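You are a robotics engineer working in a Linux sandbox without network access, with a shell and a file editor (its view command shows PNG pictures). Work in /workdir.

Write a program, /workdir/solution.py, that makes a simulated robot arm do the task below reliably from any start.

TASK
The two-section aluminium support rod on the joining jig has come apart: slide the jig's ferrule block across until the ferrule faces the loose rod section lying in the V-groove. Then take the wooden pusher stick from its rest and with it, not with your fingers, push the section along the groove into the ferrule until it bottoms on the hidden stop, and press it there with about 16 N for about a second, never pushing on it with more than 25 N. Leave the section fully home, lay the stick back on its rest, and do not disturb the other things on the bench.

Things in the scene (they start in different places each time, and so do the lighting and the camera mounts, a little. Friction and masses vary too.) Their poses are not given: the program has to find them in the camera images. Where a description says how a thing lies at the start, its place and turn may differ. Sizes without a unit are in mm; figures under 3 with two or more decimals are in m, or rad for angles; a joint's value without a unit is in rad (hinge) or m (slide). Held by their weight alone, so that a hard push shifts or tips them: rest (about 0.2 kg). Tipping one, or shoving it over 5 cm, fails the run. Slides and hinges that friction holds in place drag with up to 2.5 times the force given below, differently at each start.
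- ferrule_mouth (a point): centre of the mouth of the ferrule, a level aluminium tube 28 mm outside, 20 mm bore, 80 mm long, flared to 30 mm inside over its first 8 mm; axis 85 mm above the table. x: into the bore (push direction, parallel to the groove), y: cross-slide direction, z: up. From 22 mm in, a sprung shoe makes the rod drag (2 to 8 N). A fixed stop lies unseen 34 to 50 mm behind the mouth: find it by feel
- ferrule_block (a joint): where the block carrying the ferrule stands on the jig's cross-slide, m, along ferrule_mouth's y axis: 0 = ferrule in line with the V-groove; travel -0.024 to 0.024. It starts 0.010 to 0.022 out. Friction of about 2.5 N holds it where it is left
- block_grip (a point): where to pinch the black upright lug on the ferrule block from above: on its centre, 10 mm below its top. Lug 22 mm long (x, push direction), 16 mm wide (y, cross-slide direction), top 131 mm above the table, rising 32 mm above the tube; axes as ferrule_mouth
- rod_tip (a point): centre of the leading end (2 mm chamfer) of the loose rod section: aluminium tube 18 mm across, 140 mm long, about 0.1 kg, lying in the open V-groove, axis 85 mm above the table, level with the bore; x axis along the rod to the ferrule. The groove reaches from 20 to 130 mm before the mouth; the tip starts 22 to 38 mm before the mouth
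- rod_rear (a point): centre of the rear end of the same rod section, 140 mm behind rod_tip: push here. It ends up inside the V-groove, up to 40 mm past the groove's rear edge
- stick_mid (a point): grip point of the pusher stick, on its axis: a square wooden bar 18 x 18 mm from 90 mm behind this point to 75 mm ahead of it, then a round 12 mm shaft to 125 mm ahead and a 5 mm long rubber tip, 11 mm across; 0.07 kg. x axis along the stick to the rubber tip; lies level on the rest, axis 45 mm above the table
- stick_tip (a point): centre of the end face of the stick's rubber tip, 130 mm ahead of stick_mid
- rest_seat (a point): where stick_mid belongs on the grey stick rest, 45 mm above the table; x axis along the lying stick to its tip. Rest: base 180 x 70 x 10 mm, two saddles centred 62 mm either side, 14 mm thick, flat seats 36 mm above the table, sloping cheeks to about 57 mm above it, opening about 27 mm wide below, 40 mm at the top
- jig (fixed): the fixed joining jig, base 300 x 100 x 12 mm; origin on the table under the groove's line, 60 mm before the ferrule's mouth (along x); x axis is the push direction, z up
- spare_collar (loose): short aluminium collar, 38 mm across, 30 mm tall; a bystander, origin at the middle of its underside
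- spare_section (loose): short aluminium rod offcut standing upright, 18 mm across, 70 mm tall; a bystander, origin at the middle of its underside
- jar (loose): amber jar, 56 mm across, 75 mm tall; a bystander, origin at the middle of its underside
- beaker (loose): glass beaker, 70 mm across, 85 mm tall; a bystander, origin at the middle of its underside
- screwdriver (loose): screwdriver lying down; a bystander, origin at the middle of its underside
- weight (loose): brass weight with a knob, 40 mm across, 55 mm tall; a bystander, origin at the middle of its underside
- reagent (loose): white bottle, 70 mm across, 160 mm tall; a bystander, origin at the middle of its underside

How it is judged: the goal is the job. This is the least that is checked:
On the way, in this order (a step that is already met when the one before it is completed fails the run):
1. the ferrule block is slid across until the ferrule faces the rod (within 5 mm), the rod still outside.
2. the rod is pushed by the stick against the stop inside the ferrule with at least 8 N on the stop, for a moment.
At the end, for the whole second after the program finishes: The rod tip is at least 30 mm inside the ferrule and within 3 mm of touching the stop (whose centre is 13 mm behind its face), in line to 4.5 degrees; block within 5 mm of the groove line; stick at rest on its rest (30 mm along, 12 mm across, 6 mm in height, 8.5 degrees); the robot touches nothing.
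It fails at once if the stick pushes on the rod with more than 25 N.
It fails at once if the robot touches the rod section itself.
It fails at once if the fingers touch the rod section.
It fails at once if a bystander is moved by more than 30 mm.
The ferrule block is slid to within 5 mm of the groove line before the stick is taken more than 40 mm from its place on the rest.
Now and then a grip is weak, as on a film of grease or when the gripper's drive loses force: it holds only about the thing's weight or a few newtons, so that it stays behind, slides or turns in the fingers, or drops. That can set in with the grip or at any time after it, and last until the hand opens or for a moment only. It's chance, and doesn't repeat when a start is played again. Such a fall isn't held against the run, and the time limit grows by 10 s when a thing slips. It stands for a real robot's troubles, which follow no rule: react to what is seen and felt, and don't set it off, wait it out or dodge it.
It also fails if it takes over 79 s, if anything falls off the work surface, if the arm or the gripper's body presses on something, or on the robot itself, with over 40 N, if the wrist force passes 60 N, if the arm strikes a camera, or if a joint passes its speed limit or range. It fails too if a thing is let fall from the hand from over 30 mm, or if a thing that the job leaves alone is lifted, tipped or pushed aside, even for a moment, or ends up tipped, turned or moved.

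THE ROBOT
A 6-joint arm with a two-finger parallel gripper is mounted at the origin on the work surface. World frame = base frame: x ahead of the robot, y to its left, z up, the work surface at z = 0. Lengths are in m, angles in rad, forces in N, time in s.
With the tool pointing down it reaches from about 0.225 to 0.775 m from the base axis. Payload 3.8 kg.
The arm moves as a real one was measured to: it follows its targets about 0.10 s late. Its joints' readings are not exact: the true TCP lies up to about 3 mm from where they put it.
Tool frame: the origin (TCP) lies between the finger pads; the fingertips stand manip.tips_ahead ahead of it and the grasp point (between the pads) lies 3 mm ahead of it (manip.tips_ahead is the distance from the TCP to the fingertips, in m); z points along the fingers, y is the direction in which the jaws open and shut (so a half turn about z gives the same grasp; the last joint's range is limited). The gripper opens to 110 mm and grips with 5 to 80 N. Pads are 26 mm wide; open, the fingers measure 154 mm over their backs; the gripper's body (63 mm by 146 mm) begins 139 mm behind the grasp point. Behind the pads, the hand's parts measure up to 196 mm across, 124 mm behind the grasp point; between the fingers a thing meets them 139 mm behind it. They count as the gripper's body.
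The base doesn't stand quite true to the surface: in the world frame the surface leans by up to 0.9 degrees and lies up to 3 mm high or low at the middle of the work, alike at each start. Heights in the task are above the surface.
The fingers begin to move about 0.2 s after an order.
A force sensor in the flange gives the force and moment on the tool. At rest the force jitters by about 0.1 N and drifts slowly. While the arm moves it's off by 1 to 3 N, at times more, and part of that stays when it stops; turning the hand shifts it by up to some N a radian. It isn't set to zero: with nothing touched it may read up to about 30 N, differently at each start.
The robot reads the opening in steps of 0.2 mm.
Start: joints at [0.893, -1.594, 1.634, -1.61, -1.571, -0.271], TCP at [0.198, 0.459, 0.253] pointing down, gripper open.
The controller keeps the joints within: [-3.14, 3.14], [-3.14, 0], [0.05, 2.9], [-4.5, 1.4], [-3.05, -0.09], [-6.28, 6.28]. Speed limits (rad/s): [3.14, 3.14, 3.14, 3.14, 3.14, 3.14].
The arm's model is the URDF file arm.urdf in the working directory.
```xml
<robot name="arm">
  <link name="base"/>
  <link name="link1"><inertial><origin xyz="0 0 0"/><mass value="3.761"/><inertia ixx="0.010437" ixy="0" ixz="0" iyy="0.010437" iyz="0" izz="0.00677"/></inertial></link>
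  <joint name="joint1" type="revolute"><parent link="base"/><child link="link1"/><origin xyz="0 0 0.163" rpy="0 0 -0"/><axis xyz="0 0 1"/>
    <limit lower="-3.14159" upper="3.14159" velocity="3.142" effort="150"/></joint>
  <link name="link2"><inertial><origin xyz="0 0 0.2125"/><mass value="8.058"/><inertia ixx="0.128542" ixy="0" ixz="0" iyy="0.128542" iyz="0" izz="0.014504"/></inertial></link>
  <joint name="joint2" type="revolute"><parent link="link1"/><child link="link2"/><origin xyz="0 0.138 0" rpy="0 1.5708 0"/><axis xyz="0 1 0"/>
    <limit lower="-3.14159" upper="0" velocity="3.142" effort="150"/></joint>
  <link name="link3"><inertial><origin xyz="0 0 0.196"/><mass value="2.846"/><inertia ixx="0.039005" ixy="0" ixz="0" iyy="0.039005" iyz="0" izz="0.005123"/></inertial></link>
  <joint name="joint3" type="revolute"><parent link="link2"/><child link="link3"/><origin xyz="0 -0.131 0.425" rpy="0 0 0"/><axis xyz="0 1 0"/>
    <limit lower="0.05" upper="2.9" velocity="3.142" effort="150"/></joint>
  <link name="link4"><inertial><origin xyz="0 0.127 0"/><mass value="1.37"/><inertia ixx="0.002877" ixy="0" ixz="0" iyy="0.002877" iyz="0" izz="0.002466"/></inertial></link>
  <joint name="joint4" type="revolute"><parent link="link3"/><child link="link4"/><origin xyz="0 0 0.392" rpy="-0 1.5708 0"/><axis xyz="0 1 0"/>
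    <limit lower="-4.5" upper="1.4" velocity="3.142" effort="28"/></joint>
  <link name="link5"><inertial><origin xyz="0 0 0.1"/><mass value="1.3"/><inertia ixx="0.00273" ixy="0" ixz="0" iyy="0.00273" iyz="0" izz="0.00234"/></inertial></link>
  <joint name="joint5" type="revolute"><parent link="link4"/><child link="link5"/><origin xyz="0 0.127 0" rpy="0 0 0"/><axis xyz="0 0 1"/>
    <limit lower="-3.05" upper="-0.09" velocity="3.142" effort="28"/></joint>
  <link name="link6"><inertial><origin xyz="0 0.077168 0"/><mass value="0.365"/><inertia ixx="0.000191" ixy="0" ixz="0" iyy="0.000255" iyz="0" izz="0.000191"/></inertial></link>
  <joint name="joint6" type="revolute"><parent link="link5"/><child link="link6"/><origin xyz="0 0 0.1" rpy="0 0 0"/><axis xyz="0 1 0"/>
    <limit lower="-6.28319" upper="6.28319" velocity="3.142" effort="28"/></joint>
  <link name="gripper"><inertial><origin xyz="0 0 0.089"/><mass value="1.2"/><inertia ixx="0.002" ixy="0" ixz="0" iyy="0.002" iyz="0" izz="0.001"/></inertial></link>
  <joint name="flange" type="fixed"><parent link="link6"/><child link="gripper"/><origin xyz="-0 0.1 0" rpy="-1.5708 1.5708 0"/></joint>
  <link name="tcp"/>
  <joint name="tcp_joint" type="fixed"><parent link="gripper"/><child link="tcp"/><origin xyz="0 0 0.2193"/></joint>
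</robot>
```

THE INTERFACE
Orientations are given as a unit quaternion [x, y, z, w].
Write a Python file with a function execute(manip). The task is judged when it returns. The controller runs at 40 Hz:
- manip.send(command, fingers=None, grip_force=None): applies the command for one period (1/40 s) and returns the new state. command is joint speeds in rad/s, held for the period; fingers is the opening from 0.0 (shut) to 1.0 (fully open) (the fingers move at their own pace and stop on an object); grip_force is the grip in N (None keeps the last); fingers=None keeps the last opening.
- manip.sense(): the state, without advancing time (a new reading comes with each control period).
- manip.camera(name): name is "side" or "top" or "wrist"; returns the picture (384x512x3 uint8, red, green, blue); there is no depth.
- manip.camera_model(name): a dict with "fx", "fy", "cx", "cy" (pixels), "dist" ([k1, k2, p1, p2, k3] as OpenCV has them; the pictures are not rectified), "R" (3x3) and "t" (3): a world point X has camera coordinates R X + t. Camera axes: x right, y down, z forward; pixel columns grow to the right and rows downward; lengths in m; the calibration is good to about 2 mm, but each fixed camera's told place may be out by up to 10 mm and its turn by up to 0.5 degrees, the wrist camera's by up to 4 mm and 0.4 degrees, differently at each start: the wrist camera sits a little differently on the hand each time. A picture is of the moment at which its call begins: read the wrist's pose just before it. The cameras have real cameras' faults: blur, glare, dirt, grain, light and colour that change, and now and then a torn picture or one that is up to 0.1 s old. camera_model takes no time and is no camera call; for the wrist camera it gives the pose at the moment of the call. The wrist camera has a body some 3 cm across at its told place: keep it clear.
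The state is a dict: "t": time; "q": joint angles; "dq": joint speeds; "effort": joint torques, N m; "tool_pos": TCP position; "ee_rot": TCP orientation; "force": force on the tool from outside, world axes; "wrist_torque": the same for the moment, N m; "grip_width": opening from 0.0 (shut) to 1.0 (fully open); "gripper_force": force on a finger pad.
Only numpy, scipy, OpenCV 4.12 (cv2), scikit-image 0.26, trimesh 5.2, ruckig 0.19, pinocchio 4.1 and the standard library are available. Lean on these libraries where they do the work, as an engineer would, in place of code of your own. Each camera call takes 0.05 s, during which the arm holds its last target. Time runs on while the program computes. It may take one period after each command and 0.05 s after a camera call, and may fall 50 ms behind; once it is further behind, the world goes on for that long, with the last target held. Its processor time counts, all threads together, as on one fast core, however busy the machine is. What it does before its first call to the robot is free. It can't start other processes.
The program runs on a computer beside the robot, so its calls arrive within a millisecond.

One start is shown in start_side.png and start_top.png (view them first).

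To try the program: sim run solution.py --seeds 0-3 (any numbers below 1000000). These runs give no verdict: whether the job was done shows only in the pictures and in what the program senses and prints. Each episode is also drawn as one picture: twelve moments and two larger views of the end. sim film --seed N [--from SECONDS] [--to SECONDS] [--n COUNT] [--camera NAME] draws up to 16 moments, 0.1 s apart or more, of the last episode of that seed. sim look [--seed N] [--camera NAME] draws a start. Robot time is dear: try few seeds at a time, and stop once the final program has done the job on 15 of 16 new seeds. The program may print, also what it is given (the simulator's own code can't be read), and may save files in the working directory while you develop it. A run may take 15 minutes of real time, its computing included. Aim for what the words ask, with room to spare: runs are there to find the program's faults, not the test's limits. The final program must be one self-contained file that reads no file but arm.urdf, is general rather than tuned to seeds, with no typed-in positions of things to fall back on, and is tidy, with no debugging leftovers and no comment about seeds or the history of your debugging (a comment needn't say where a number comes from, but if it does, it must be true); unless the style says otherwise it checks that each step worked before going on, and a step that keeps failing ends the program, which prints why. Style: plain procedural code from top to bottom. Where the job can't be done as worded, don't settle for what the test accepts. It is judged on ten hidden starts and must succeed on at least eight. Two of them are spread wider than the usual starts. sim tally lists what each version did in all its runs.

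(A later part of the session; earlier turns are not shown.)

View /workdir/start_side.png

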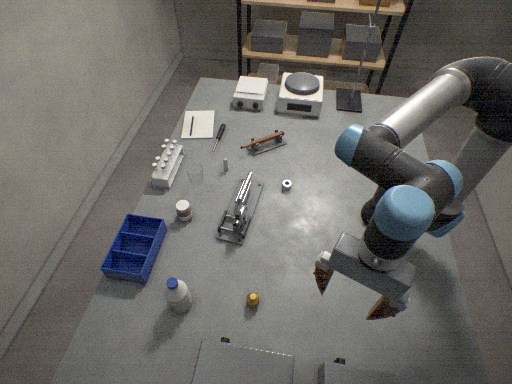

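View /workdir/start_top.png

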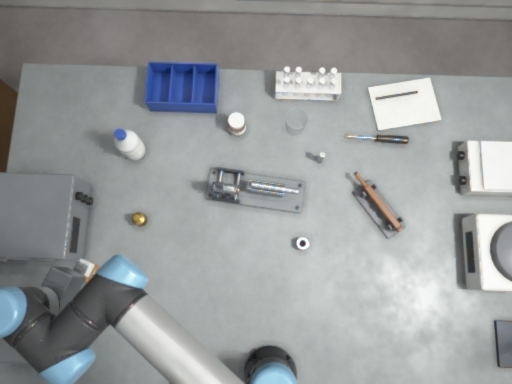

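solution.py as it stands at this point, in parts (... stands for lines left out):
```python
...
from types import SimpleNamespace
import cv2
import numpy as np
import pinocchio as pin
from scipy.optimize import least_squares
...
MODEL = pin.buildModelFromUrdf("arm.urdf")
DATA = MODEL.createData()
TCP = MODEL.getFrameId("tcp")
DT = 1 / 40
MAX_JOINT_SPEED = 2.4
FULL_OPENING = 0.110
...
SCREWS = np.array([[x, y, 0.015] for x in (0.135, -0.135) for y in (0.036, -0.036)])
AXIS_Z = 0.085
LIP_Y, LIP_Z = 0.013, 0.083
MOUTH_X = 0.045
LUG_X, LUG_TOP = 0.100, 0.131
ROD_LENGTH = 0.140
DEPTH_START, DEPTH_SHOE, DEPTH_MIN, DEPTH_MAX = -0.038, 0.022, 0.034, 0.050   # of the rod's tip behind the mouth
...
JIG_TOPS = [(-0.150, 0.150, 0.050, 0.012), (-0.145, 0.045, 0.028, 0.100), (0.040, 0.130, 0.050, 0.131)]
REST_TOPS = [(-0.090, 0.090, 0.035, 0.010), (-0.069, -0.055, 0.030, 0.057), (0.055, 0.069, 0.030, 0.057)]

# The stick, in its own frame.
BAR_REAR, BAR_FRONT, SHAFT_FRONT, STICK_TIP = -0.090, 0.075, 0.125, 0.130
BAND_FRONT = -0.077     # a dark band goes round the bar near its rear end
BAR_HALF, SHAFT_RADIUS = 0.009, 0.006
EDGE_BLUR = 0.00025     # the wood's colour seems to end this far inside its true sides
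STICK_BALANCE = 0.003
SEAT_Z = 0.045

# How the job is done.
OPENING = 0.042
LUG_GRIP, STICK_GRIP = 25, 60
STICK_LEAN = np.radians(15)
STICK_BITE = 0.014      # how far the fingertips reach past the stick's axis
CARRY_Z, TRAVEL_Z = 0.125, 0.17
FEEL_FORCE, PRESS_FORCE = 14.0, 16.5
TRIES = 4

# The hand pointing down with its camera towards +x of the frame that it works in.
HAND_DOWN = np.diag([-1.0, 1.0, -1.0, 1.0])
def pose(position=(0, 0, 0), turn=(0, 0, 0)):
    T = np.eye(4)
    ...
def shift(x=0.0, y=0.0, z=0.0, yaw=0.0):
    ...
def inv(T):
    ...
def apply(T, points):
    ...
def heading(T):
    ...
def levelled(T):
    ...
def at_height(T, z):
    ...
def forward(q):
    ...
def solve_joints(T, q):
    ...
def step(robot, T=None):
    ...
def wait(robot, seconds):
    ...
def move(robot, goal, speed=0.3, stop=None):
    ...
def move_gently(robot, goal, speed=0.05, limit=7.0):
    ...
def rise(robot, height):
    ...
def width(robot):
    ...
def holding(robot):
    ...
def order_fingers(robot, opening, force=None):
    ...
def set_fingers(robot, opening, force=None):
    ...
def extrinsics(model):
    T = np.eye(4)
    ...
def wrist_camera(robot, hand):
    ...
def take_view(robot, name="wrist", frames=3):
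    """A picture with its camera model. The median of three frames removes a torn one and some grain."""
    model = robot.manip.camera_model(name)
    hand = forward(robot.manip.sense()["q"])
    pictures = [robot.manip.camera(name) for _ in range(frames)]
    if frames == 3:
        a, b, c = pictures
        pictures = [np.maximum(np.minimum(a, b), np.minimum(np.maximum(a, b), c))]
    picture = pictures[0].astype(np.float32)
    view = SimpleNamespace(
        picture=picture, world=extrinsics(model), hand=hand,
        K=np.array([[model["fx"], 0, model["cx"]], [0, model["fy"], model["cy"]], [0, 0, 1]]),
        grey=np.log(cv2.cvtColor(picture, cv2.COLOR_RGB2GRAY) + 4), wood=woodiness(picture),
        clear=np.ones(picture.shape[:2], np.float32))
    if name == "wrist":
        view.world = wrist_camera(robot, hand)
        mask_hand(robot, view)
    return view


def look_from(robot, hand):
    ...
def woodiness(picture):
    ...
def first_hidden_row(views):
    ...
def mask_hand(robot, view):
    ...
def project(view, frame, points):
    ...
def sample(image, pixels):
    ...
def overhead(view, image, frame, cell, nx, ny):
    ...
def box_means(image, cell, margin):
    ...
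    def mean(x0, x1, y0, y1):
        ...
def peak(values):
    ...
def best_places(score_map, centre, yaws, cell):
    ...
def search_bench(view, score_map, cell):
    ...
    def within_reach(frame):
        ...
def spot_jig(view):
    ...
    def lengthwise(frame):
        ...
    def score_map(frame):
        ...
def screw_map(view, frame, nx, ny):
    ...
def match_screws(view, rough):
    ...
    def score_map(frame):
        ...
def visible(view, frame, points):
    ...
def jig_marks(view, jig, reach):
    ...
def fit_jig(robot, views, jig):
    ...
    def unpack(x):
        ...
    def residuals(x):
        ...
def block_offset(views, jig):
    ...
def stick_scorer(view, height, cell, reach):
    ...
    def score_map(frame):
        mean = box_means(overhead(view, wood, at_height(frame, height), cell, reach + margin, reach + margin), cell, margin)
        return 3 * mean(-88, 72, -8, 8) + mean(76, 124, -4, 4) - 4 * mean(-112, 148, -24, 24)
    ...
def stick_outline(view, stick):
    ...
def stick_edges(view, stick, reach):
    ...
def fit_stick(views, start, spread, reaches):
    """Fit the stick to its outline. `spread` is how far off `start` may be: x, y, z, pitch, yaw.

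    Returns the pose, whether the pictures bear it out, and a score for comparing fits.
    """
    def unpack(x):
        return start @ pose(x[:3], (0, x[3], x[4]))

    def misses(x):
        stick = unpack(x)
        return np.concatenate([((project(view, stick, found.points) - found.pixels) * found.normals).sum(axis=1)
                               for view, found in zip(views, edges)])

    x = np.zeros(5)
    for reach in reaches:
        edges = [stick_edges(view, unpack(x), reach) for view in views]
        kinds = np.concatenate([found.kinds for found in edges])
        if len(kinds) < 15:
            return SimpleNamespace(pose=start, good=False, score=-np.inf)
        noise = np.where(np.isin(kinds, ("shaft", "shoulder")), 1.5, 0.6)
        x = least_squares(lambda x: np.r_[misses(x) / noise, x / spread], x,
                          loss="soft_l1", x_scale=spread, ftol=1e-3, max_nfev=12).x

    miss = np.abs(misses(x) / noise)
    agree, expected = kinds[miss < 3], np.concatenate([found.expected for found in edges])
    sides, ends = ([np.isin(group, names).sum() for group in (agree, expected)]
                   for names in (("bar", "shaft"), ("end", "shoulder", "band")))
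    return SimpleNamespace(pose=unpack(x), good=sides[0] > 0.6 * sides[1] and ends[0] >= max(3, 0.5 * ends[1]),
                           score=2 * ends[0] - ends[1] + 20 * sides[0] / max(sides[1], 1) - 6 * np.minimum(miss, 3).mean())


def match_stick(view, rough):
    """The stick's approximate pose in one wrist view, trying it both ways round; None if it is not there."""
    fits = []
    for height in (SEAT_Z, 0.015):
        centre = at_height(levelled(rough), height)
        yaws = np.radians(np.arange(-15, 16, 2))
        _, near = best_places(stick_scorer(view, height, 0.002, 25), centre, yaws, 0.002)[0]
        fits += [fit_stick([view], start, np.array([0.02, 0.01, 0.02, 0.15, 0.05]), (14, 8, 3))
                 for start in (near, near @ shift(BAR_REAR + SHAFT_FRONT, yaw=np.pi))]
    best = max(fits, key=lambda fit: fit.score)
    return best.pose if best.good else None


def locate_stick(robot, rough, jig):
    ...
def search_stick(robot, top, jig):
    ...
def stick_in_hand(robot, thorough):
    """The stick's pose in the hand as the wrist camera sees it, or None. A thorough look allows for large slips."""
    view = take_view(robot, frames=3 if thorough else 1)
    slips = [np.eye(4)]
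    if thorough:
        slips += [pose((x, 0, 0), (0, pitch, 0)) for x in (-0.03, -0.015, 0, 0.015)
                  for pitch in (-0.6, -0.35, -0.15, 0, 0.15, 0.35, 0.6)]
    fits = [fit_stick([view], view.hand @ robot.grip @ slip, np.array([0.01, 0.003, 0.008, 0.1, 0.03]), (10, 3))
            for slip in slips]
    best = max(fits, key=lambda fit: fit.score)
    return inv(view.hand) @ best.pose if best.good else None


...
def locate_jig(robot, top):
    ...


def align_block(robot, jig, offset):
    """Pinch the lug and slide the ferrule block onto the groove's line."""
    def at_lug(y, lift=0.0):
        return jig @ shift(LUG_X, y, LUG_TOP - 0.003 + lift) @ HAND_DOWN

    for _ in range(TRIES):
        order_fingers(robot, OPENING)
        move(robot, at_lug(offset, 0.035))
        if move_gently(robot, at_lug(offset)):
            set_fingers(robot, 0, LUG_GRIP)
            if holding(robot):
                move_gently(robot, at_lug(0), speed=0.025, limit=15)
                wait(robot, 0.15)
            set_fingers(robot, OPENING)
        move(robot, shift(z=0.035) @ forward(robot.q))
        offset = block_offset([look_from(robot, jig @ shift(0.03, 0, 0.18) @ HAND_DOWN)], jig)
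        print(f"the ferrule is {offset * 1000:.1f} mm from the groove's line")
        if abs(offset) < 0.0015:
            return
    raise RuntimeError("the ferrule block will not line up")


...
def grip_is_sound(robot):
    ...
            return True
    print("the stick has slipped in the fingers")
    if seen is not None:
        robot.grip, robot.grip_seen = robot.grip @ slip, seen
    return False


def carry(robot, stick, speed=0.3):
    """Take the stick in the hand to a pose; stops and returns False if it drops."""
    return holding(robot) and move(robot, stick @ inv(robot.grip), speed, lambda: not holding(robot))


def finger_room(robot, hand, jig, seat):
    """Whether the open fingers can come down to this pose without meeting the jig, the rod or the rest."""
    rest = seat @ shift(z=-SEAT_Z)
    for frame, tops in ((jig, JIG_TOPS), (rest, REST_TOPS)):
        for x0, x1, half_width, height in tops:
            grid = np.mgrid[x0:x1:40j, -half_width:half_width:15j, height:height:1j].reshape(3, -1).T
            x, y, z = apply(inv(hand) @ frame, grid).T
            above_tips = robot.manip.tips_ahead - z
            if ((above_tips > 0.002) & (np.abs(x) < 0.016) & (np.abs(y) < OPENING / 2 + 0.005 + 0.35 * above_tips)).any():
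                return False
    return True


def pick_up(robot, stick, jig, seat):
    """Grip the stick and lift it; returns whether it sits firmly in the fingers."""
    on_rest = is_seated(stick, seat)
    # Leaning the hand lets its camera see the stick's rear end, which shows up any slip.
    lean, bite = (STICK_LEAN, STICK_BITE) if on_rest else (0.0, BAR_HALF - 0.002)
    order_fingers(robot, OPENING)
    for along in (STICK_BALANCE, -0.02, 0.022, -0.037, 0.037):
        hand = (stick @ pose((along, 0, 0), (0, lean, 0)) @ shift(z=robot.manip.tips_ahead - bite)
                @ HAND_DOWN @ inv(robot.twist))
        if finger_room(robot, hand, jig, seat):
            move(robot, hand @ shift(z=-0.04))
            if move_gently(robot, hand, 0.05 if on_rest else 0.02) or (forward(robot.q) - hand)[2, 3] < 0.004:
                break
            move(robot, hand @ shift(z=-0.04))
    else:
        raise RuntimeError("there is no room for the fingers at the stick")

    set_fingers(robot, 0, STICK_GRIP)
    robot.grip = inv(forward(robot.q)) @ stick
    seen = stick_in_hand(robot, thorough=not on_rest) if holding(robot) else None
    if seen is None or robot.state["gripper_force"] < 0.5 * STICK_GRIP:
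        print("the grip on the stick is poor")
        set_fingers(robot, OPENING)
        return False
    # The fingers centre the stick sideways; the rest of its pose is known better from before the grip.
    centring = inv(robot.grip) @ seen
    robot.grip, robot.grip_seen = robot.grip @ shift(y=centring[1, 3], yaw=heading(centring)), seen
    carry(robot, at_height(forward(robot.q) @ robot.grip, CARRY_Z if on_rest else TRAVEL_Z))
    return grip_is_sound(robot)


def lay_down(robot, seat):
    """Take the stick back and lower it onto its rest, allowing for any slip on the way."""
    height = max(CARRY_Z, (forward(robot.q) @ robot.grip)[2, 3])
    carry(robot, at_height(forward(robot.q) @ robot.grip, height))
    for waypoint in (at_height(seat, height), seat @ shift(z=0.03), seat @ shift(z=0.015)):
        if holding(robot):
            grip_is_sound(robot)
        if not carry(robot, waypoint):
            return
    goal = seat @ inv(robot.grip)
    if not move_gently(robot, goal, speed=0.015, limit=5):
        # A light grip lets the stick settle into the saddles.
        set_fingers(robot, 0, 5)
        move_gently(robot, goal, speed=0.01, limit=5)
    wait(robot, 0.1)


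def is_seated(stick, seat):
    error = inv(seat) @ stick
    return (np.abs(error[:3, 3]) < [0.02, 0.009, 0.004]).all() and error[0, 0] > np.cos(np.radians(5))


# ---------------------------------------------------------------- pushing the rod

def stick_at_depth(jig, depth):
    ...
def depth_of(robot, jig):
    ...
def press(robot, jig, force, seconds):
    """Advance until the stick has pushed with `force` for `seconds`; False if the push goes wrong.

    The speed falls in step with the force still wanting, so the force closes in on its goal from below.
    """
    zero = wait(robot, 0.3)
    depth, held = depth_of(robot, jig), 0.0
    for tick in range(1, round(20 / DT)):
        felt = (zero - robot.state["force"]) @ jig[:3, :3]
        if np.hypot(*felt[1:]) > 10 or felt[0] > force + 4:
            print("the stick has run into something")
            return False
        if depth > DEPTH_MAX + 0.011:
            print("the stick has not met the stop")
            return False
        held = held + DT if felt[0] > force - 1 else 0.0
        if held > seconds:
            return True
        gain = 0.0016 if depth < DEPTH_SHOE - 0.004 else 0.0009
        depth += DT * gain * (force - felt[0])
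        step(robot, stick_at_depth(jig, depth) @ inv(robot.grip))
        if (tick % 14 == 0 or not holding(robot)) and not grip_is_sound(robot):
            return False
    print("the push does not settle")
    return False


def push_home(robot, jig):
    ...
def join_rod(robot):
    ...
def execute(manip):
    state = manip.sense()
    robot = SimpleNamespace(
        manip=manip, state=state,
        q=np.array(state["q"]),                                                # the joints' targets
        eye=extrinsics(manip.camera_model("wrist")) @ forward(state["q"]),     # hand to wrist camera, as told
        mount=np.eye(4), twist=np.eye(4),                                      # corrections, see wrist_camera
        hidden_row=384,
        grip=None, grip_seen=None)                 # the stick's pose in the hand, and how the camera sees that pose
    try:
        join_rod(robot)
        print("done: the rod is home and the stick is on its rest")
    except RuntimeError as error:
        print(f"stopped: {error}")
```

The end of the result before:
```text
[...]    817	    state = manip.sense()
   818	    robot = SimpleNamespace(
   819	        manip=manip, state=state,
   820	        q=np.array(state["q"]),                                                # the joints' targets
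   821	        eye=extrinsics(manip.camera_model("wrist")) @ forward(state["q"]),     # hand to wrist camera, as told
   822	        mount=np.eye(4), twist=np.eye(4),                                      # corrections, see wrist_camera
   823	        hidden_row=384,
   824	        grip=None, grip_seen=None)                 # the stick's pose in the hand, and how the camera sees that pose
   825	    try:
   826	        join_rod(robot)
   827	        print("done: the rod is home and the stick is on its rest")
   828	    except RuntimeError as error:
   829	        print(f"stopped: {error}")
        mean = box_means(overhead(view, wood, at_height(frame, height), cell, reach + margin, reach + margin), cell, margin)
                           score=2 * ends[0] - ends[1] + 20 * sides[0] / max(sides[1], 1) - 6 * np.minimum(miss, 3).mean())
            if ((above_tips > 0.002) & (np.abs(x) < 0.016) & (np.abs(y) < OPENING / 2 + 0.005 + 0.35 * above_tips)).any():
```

```bash
cd /workdir; python3 - <<'E'
s=open('solution.py').read()
def rep(a,b):
    global s
    assert s.count(a)==1,(s.count(a),a); s=s.replace(a,b)
rep("picture=picture, world","world")
rep('''    for _ in range(TRIES):
        order_fingers(robot, OPENING)
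        move(robot, at_lug(offset, 0.035))
        if move_gently(robot, at_lug(offset)):''','''    aim = 0.0
    for _ in range(TRIES):
        order_fingers(robot, OPENING)
        move(robot, at_lug(aim + offset, 0.035))
        if move_gently(robot, at_lug(aim + offset)):''')
rep("at_lug(0), speed","at_lug(aim), speed")
rep('''        if abs(offset) < 0.0015:
            return
''','''        if abs(offset) < 0.0015:
            return
        if abs(offset) < 0.004:     # a near miss is the aim's fault, a wide one the grip's
            aim -= offset
''')
rep('''def carry(robot, stick, speed=0.3):
    """Take the stick in the hand to a pose; stops and returns False if it drops."""
    return holding(robot) and move(robot, stick @ inv(robot.grip), speed, lambda: not holding(robot))
''','''def hand_for(robot, stick):
    """The hand's pose that gives the stick this pose, as far as the hand may lean."""
    hand = stick @ inv(robot.grip)
    lean = np.arctan2(hand[2, 0], -hand[2, 2])
    return hand @ pose(turn=(0, np.clip(lean, -MAX_LEAN, MAX_LEAN) - lean, 0))


def carry(robot, stick):
    """Take the stick in the hand to a pose; stops and returns False if it drops."""
    return holding(robot) and move(robot, hand_for(robot, stick), stop=lambda: not holding(robot))
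''')
rep("STICK_LEAN = np.radians(15)","STICK_LEAN, MAX_LEAN = np.radians(15), np.radians(40)")
rep("step(robot, stick_at_depth(jig, depth) @ inv(robot.grip))","step(robot, hand_for(robot, stick_at_depth(jig, depth)))")
rep("view.hand @ robot.grip @ slip","view.hand @ robot.grip_seen @ slip")
rep("    robot.grip = inv(forward(robot.q)) @ stick","    robot.grip = robot.grip_seen = inv(forward(robot.q)) @ stick")
a=s.index("def lay_down"); b=s.index("def is_seated")
s=s[:a]+'''def lay_down(robot, seat):
    """Take the stick back and lower it onto its rest, allowing for any slip on the way."""
    stick = forward(robot.q) @ robot.grip
    height = max(CARRY_Z, stick[2, 3])
    carry(robot, at_height(stick, height))
    grip_is_sound(robot)
    carry(robot, at_height(seat, height))
    for clearance, speed in ((0.018, 0.07), (0.0, 0.015)):
        if not grip_is_sound(robot) and not holding(robot):
            return
        goal = hand_for(robot, seat @ shift(z=clearance))
        if not move_gently(robot, goal, speed, limit=6):
            # A light grip lets the stick settle into the saddles.
            set_fingers(robot, 0, 5)
            move_gently(robot, goal, 0.012, limit=6)
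    wait(robot, 0.1)


'''+s[b:]
rep('''        mean = box_means(overhead(view, wood, at_height(frame, height), cell, reach + margin, reach + margin), cell, margin)
''','''        image = overhead(view, wood, at_height(frame, height), cell, reach + margin, reach + margin)
        mean = box_means(image, cell, margin)
''')
a=s.index("    sides, ends = ("); b=s.index("def match_stick")
s=s[:a]+'''    sides, all_sides = (np.isin(group, ("bar", "shaft")).sum() for group in (agree, expected))
    ends, all_ends = len(agree) - sides, len(expected) - all_sides
    return SimpleNamespace(pose=unpack(x), good=sides > 0.6 * all_sides and ends >= max(3, 0.5 * all_ends),
                           score=2 * ends - all_ends + 20 * sides / all_sides - 6 * np.minimum(miss, 3).mean())


'''+s[b:]
rep('''            if ((above_tips > 0.002) & (np.abs(x) < 0.016) & (np.abs(y) < OPENING / 2 + 0.005 + 0.35 * above_tips)).any():''','''            finger_back = OPENING / 2 + 0.005 + 0.35 * above_tips
            if ((above_tips > 0.002) & (np.abs(x) < 0.016) & (np.abs(y) < finger_back)).any():''')
rep("STICK_BALANCE = 0.003","STICK_BALANCE = 0.003   # about where its weight is centred")
rep("        hidden_row=384,","        hidden_row=384,                                                        # see first_hidden_row")
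rep('''        grip=None, grip_seen=None)                 # the stick's pose in the hand, and how the camera sees that pose''','''        grip=None,                                                             # the stick's pose in the hand
        grip_seen=None)                                                        # that pose as the camera sees it''')
open('solution.py','w').write(s)
E
sed -n 331,560p solution.py
mk(){ cat solution.py dev/wrap.py > dev/$1.py; cat >> dev/$1.py <<E
_n=[0]
def HOOK(s,k):
    st=s.m.sense()
    if st['gripper_force']>50 or _n[0]: _n[0]+=1
    if _n[0]==$2: print('FAULT',st['t']); return $3
    return k
E
}
mk fa 60 "dict(fingers=0.24)"; mk fb 170 "dict(fingers=0.0177/0.11)";  mk fc 42 "dict(fingers=0.0179/0.11)"
sim run dev/fa.py --seeds 53; sim run dev/fb.py --seeds 54; sim run dev/fc.py --seeds 55
```

```text
                 -shade(60, 110, -48, -32), shade(-115, 15, -6, 6) - shade(-115, 15, -40, 40)]
        return np.prod(np.clip(parts, 0, 0.5) + 0.08, axis=0)

    return search_bench(view, score_map, cell)


def screw_map(view, frame, nx, ny):
    """Response to dark spots the size of a screw head, in 1 mm cells."""
    image = overhead(view, view.grey, frame, 0.001, nx, ny)
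    return cv2.GaussianBlur(image, (0, 0), 5.5) - cv2.GaussianBlur(image, (0, 0), 3)


def match_screws(view, rough):
    """The pose near `rough` at which all four screw heads are seen, or None."""
    def score_map(frame):
        spots = cv2.dilate(screw_map(view, frame @ shift(z=SCREWS[0, 2]), 195, 95), np.ones((3, 3)))
        corners = [spots[95 + y - 45:95 + y + 46, 195 + x - 45:195 + x + 46]
                   for x, y in np.round(SCREWS[:, :2] * 1000).astype(int)]
        return np.prod(np.clip(corners, 0.002, 0.2), axis=0) ** 0.25

    score, jig = best_places(score_map, rough, np.radians(np.arange(-12, 12.1, 1)), 0.001)[0]
    return jig if score > 0.05 else None


def visible(view, frame, points):
    pixels = project(view, frame, np.array(points))
    inside = ((pixels > 3) & (pixels < np.array(view.clear.shape[::-1]) - 4)).all()
    return inside and sample(view.clear, pixels[None]).min() > 0.99


def jig_marks(view, jig, reach):
    """Landmarks found within `reach` mm of where they are expected: (model point, pixel, direction measured)."""
    marks = []
    for screw in SCREWS:
        if not visible(view, jig, screw + 0.009 * np.array([[1, 1, 0], [1, -1, 0], [-1, 1, 0], [-1, -1, 0]])):
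            continue
        spots = screw_map(view, jig @ shift(*screw), 30, 30)[30 - reach:31 + reach, 30 - reach:31 + reach]
        _, strength, _, (i, j) = cv2.minMaxLoc(spots)
        x, y = peak(spots[j]), peak(spots[:, i])
        if strength > 0.04 and x is not None and y is not None:
            pixel = project(view, jig, screw + np.array([x - reach, y - reach, 0]) / 1000)
            marks += [(screw, pixel, direction) for direction in np.eye(2)]
    if reach > 4:
        return marks
    for x in (-0.065, -0.030, 0.005):
        centre = np.array([x, 0, LIP_Z])
        if (abs(inv(view.world @ jig)[1, 3]) > 0.03
                or not visible(view, jig, centre + 0.017 * np.array([[1, 1, 0], [1, -1, 0], [-1, 1, 0], [-1, -1, 0]]))):
            continue
        profile = overhead(view, view.grey, jig @ shift(*centre), 0.0005, 30, 46).mean(axis=1)
        ridge = 2 * profile[4:-4] - profile[:-8] - profile[8:]
        left, right = (42 + round(side * LIP_Y / 0.0005) for side in (1, -1))
        y = peak(ridge[left - 6:left + 7] + ridge[right - 6:right + 7])
        if y is not None:
            pixel = project(view, jig, centre + [0, (y - 6) * 0.0005, 0])
            across = project(view, jig, centre + [0, 0.01, 0]) - pixel
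            marks.append((centre, pixel, across / np.linalg.norm(across)))
    return marks


def fit_jig(robot, views, jig):
    """Fit the jig's pose and the wrist camera's mounting error together to the landmarks in all views."""
    spread = np.r_[0.0025, 0.0025, 0.002, 0.004, 0.004, 0.004,     # camera's mounting: shift and turn
                   0.015,                                          # hand's twist
                   0.02, 0.02, 0.008, 0.007, 0.01, 0.1]            # jig: shift and turn
    start = at_height(levelled(jig), 0)
    x = np.zeros(len(spread))

    def unpack(x):
        robot.mount, robot.twist = pose(x[:3], x[3:6]), shift(yaw=x[6])
        for view in views:
            view.world = wrist_camera(robot, view.hand)
        return start @ pose(x[7:10], x[10:])

    def residuals(x):
        frame = unpack(x)
        misses = [((project(view, frame, points) - pixels) * directions).sum(axis=1)
                  for view, points, pixels, directions in seen]
        return np.r_[np.concatenate(misses) / 0.4, x / spread]

    for reach in (10, 4, 3):
        marks = [jig_marks(view, jig, reach) for view in views]
        seen = [(view, *map(np.array, zip(*found))) for view, found in zip(views, marks) if found]
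        if len(seen) < 2:
            raise RuntimeError("the jig's landmarks cannot be seen")
        result = least_squares(residuals, x, loss="soft_l1", x_scale=spread, ftol=1e-4)
        x = result.x
        jig = unpack(x)
    if (np.abs(result.fun[:-len(x)]) < 3).sum() < 16:
        raise RuntimeError("the views of the jig do not agree")
    return jig


def block_offset(views, jig):
    """Where the ferrule block stands on its slide: the lug's top is an even, dark rectangle on the bright tube."""
    cell, travel = 0.0005, 56
    scores = 0
    for view in views:
        top = overhead(view, view.grey, jig @ shift(LUG_X, 0, LUG_TOP), cell, 34, travel + 34)
        mean, square = box_means(top, cell, 30), box_means((top - top.mean()) ** 2, cell, 30)
        sides = [mean(-9, 9, 8.5, 10) - mean(-9, 9, 6, 7.5), mean(-9, 9, -10, -8.5) - mean(-9, 9, -7.5, -6),
                 mean(11.5, 13.5, -7, 7) - mean(8.5, 10.5, -7, 7), mean(-13.5, -11.5, -7, 7) - mean(-10.5, -8.5, -7, 7)]
        mottle = np.sqrt(np.maximum(square(-9, 9, -6, 6) - (mean(-9, 9, -6, 6) - top.mean()) ** 2, 0))
        scores = scores + (np.log(np.clip(sides, 0, 0.4) + 0.03).mean(axis=0) - 0.5 * np.log(mottle + 0.05)).max(axis=1)
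    index = peak(scores)
    if index is None:
        raise RuntimeError("the lug of the ferrule block cannot be seen")
    return (index - len(scores) // 2) * cell


# ---------------------------------------------------------------- seeing the stick

def stick_scorer(view, height, cell, reach):
    """A score map for a wooden shape like the stick with nothing wooden around it."""
    wood = np.clip(view.wood / np.exp(view.grey - np.median(view.grey[::4, ::4])), 0, 0.3) * view.clear
    margin = round(0.15 / cell)

    def score_map(frame):
        image = overhead(view, wood, at_height(frame, height), cell, reach + margin, reach + margin)
        mean = box_means(image, cell, margin)
        return 3 * mean(-88, 72, -8, 8) + mean(76, 124, -4, 4) - 4 * mean(-112, 148, -24, 24)
    return score_map


def stick_outline(view, stick):
    """Points on the outline of the stick's wood as the view sees it, their outward directions and their kinds."""
    camera = inv(view.world @ stick)[:3, 3]
    up = np.array([0, camera[1], camera[2]]) / np.hypot(camera[1], camera[2])
    outline = []
    for side in (1, -1):
        edge = BAR_HALF if side * camera[1] < BAR_HALF else -BAR_HALF
        across = side * np.array([0, up[2], -up[1]])
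        outline += [([x, side * (BAR_HALF - EDGE_BLUR), edge], across, "bar")
                    for x in np.arange(BAR_REAR + 0.018, BAR_FRONT - 0.003, 0.005)]
        outline += [([x, 0, 0] + (SHAFT_RADIUS - EDGE_BLUR) * across, across, "shaft")
                    for x in np.arange(BAR_FRONT + 0.008, SHAFT_FRONT - 0.002, 0.005)]
    rear = BAR_HALF if camera[0] > BAR_REAR else -BAR_HALF
    for y in (-0.002, -0.001, 0.001, 0.002):
        outline += [([SHAFT_FRONT, y, 0] + SHAFT_RADIUS * up, [1, 0, 0], "end"),
                    ([BAR_FRONT - 0.001, np.sign(y) * 0.007 + y / 2, 0], [1, 0, 0], "shoulder"),
                    ([BAR_REAR, 1.5 * y, rear], [-1, 0, 0], "end"),
                    ([BAND_FRONT, 1.5 * y, BAR_HALF], [-1, 0, 0], "band")]
    return map(np.array, zip(*outline))


def stick_edges(view, stick, reach):
    """Where the wood really ends, searching `reach` pixels (twice that at its ends) from each unhidden point."""
    points, outward, kinds = stick_outline(view, stick)
    pixels = project(view, stick, points)
    normals = project(view, stick, points + 0.001 * outward) - pixels
    normals /= np.linalg.norm(normals, axis=1, keepdims=True)
    steps = np.arange(-2 * reach - 2, 2 * reach + 3)
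    lines = pixels[:, None] + steps[:, None] * normals[:, None]
    wood, clear = sample(view.wood, lines), sample(view.clear, lines)
    fall = (wood[:, :-2] - wood[:, 2:]) * (np.minimum(clear[:, :-2], clear[:, 2:]) > 0.99)
    limits = np.select([np.isin(kinds, ("end", "shoulder")), kinds == "band"], [2 * reach, min(reach, 4)], reach)
    fall[np.abs(steps[1:-1]) > limits[:, None]] = 0
    unhidden = clear[:, 2 * reach:2 * reach + 5].min(axis=1) > 0.99
    peaks = [peak(row) if row.max() > 0.02 else None for row in fall]
    offsets = np.array([np.nan if index is None else index + steps[1] for index in peaks])
    found = unhidden & np.isfinite(offsets)
    return SimpleNamespace(points=points[found], pixels=(pixels + offsets[:, None] * normals)[found],
                           normals=normals[found], kinds=kinds[found], expected=kinds[unhidden])


def fit_stick(views, start, spread, reaches):
    """Fit the stick to its outline. `spread` is how far off `start` may be: x, y, z, pitch, yaw.

    Returns the pose, whether the pictures bear it out, and a score for comparing fits.
    """
    def unpack(x):
        return start @ pose(x[:3], (0, x[3], x[4]))

    def misses(x):
        stick = unpack(x)
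        return np.concatenate([((project(view, stick, found.points) - found.pixels) * found.normals).sum(axis=1)
                               for view, found in zip(views, edges)])

    x = np.zeros(5)
    for reach in reaches:
        edges = [stick_edges(view, unpack(x), reach) for view in views]
        kinds = np.concatenate([found.kinds for found in edges])
        if len(kinds) < 15:
            return SimpleNamespace(pose=start, good=False, score=-np.inf)
        noise = np.where(np.isin(kinds, ("shaft", "shoulder")), 1.5, 0.6)
        x = least_squares(lambda x: np.r_[misses(x) / noise, x / spread], x,
                          loss="soft_l1", x_scale=spread, ftol=1e-3, max_nfev=12).x

    miss = np.abs(misses(x) / noise)
    agree, expected = kinds[miss < 3], np.concatenate([found.expected for found in edges])
    sides, all_sides = (np.isin(group, ("bar", "shaft")).sum() for group in (agree, expected))
    ends, all_ends = len(agree) - sides, len(expected) - all_sides
    return SimpleNamespace(pose=unpack(x), good=sides > 0.6 * all_sides and ends >= max(3, 0.5 * all_ends),
                           score=2 * ends - all_ends + 20 * sides / all_sides - 6 * np.minimum(miss, 3).mean())


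def match_stick(view, rough):
    """The stick's approximate pose in one wrist view, trying it both ways round; None if it is not there."""
    fits = []
    for height in (SEAT_Z, 0.015):
        centre = at_height(levelled(rough), height)
        yaws = np.radians(np.arange(-15, 16, 2))
        _, near = best_places(stick_scorer(view, height, 0.002, 25), centre, yaws, 0.002)[0]
        fits += [fit_stick([view], start, np.array([0.02, 0.01, 0.02, 0.15, 0.05]), (14, 8, 3))
                 for start in (near, near @ shift(BAR_REAR + SHAFT_FRONT, yaw=np.pi))]
    best = max(fits, key=lambda fit: fit.score)
    return best.pose if best.good else None


def locate_stick(robot, rough, jig):
    """Look at the stick from two heights; returns its pose, or None if it is not near `rough`."""
    order_fingers(robot, 0.08)
    first = look_from(robot, at_height(levelled(rough), TRAVEL_Z) @ HAND_DOWN)
    stick = match_stick(first, rough)
    if stick is None:
        return None
    ends = apply(stick, np.array([[BAR_REAR, 0, 0], [STICK_TIP, 0, 0]]))
    close = at_height(levelled(stick), max(0.11, ends[:, 2].max() + 0.05))
    views = [first, look_from(robot, close @ HAND_DOWN)]
    fit = fit_stick(views, stick, np.array([0.01, 0.01, 0.01, 0.1, 0.05]), (8, 3, 3))
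    if abs(fit.pose[2, 0]) < np.radians(4) and abs(fit.pose[2, 3] - jig[2, 3] - SEAT_Z) < 0.014:
        # It lies flat on its rest, and the jig shows the bench's slope better than the stick does.
        pitch = -jig[2, 0] * np.cos(heading(fit.pose) - heading(jig))
        flat = levelled(fit.pose) @ pose(turn=(0, pitch, 0))
        fit = fit_stick(views, flat, np.array([0.01, 0.01, 0.01, 1e-5, 0.05]), (4, 3))
    else:
        # It has fallen: views from either side show how it slants.
        views += [look_from(robot, close @ shift(0, side, 0.02) @ HAND_DOWN) for side in (0.03, -0.03)]
        fit = fit_stick(views, fit.pose, np.array([0.01, 0.01, 0.01, 0.1, 0.05]), (6, 3, 3))
    return fit.pose if fit.good else None
seed 53: ran (62.68 s, 0.58 s of it while the program computed)
  peaks (forces smoothed over 0.04 s; joint_speed as a share of its limit): {'wrist_N': 16.42, 'joint_speed': 0.69}
  printed:
    the ferrule is -0.5 mm from the groove's line
    FAULT 17.6583
    the stick is no longer in the fingers
    the stick has slipped in the fingers
    the stick has slipped in the fingers
    the rod is 45.7 mm in: on its stop
    done: the rod is home and the stick is on its rest
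    record 15
seed 53 drawn, picture: /workdir/pics/film_23_53.png
1 run
seed 54: ran (54.73 s, 0.62 s of it while the program computed)
  peaks (forces smoothed over 0.04 s; joint_speed as a share of its limit): {'wrist_N': 16.46, 'joint_speed': 0.69}
  printed:
    the ferrule is -0.4 mm from the groove's line
    FAULT 20.7417
    the stick has slipped in the fingers
    the rod is 35.0 mm in: on its stop
    done: the rod is home and the stick is on its rest
    record 16
seed 54 drawn, picture: /workdir/pics/film_24_54.png
1 run
seed 55: stopped at 72.33 s: the program stopped with an error, or used up its computing time (72.33 s, 0.68 s of it while the program computed)
  peaks (forces smoothed over 0.04 s; joint_speed as a share of its limit): {'wrist_N': 16.31, 'joint_speed': 0.76}
  printed:
    Traceback (most recent call last):
      File "/workdir/dev/fc.py", line 864, in execute
        pickle.dump((r.states,r.pics,LOG),open(f'data/run_{n}.pkl','wb'))
        ~~~~~~~~~~~^^^^^^^^^^^^^^^^^^^^^^^^^^^^^^^^^^^^^^^^^^^^^^^^^^^^^^
    OSError: [Errno 27] File too large
    the ferrule is -0.9 mm from the groove's line
    FAULT 17.8917
    the stick has slipped in the fingers
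    the stick has slipped in the fingers
    the stick has slipped in the fingers
    the stick has slipped in the fingers
    the rod is 46.2 mm in: on its stop
    done: the rod is home and the stick is on its rest
    record 17
seed 55 drawn, picture: /workdir/pics/film_25_55.png
1 run
```

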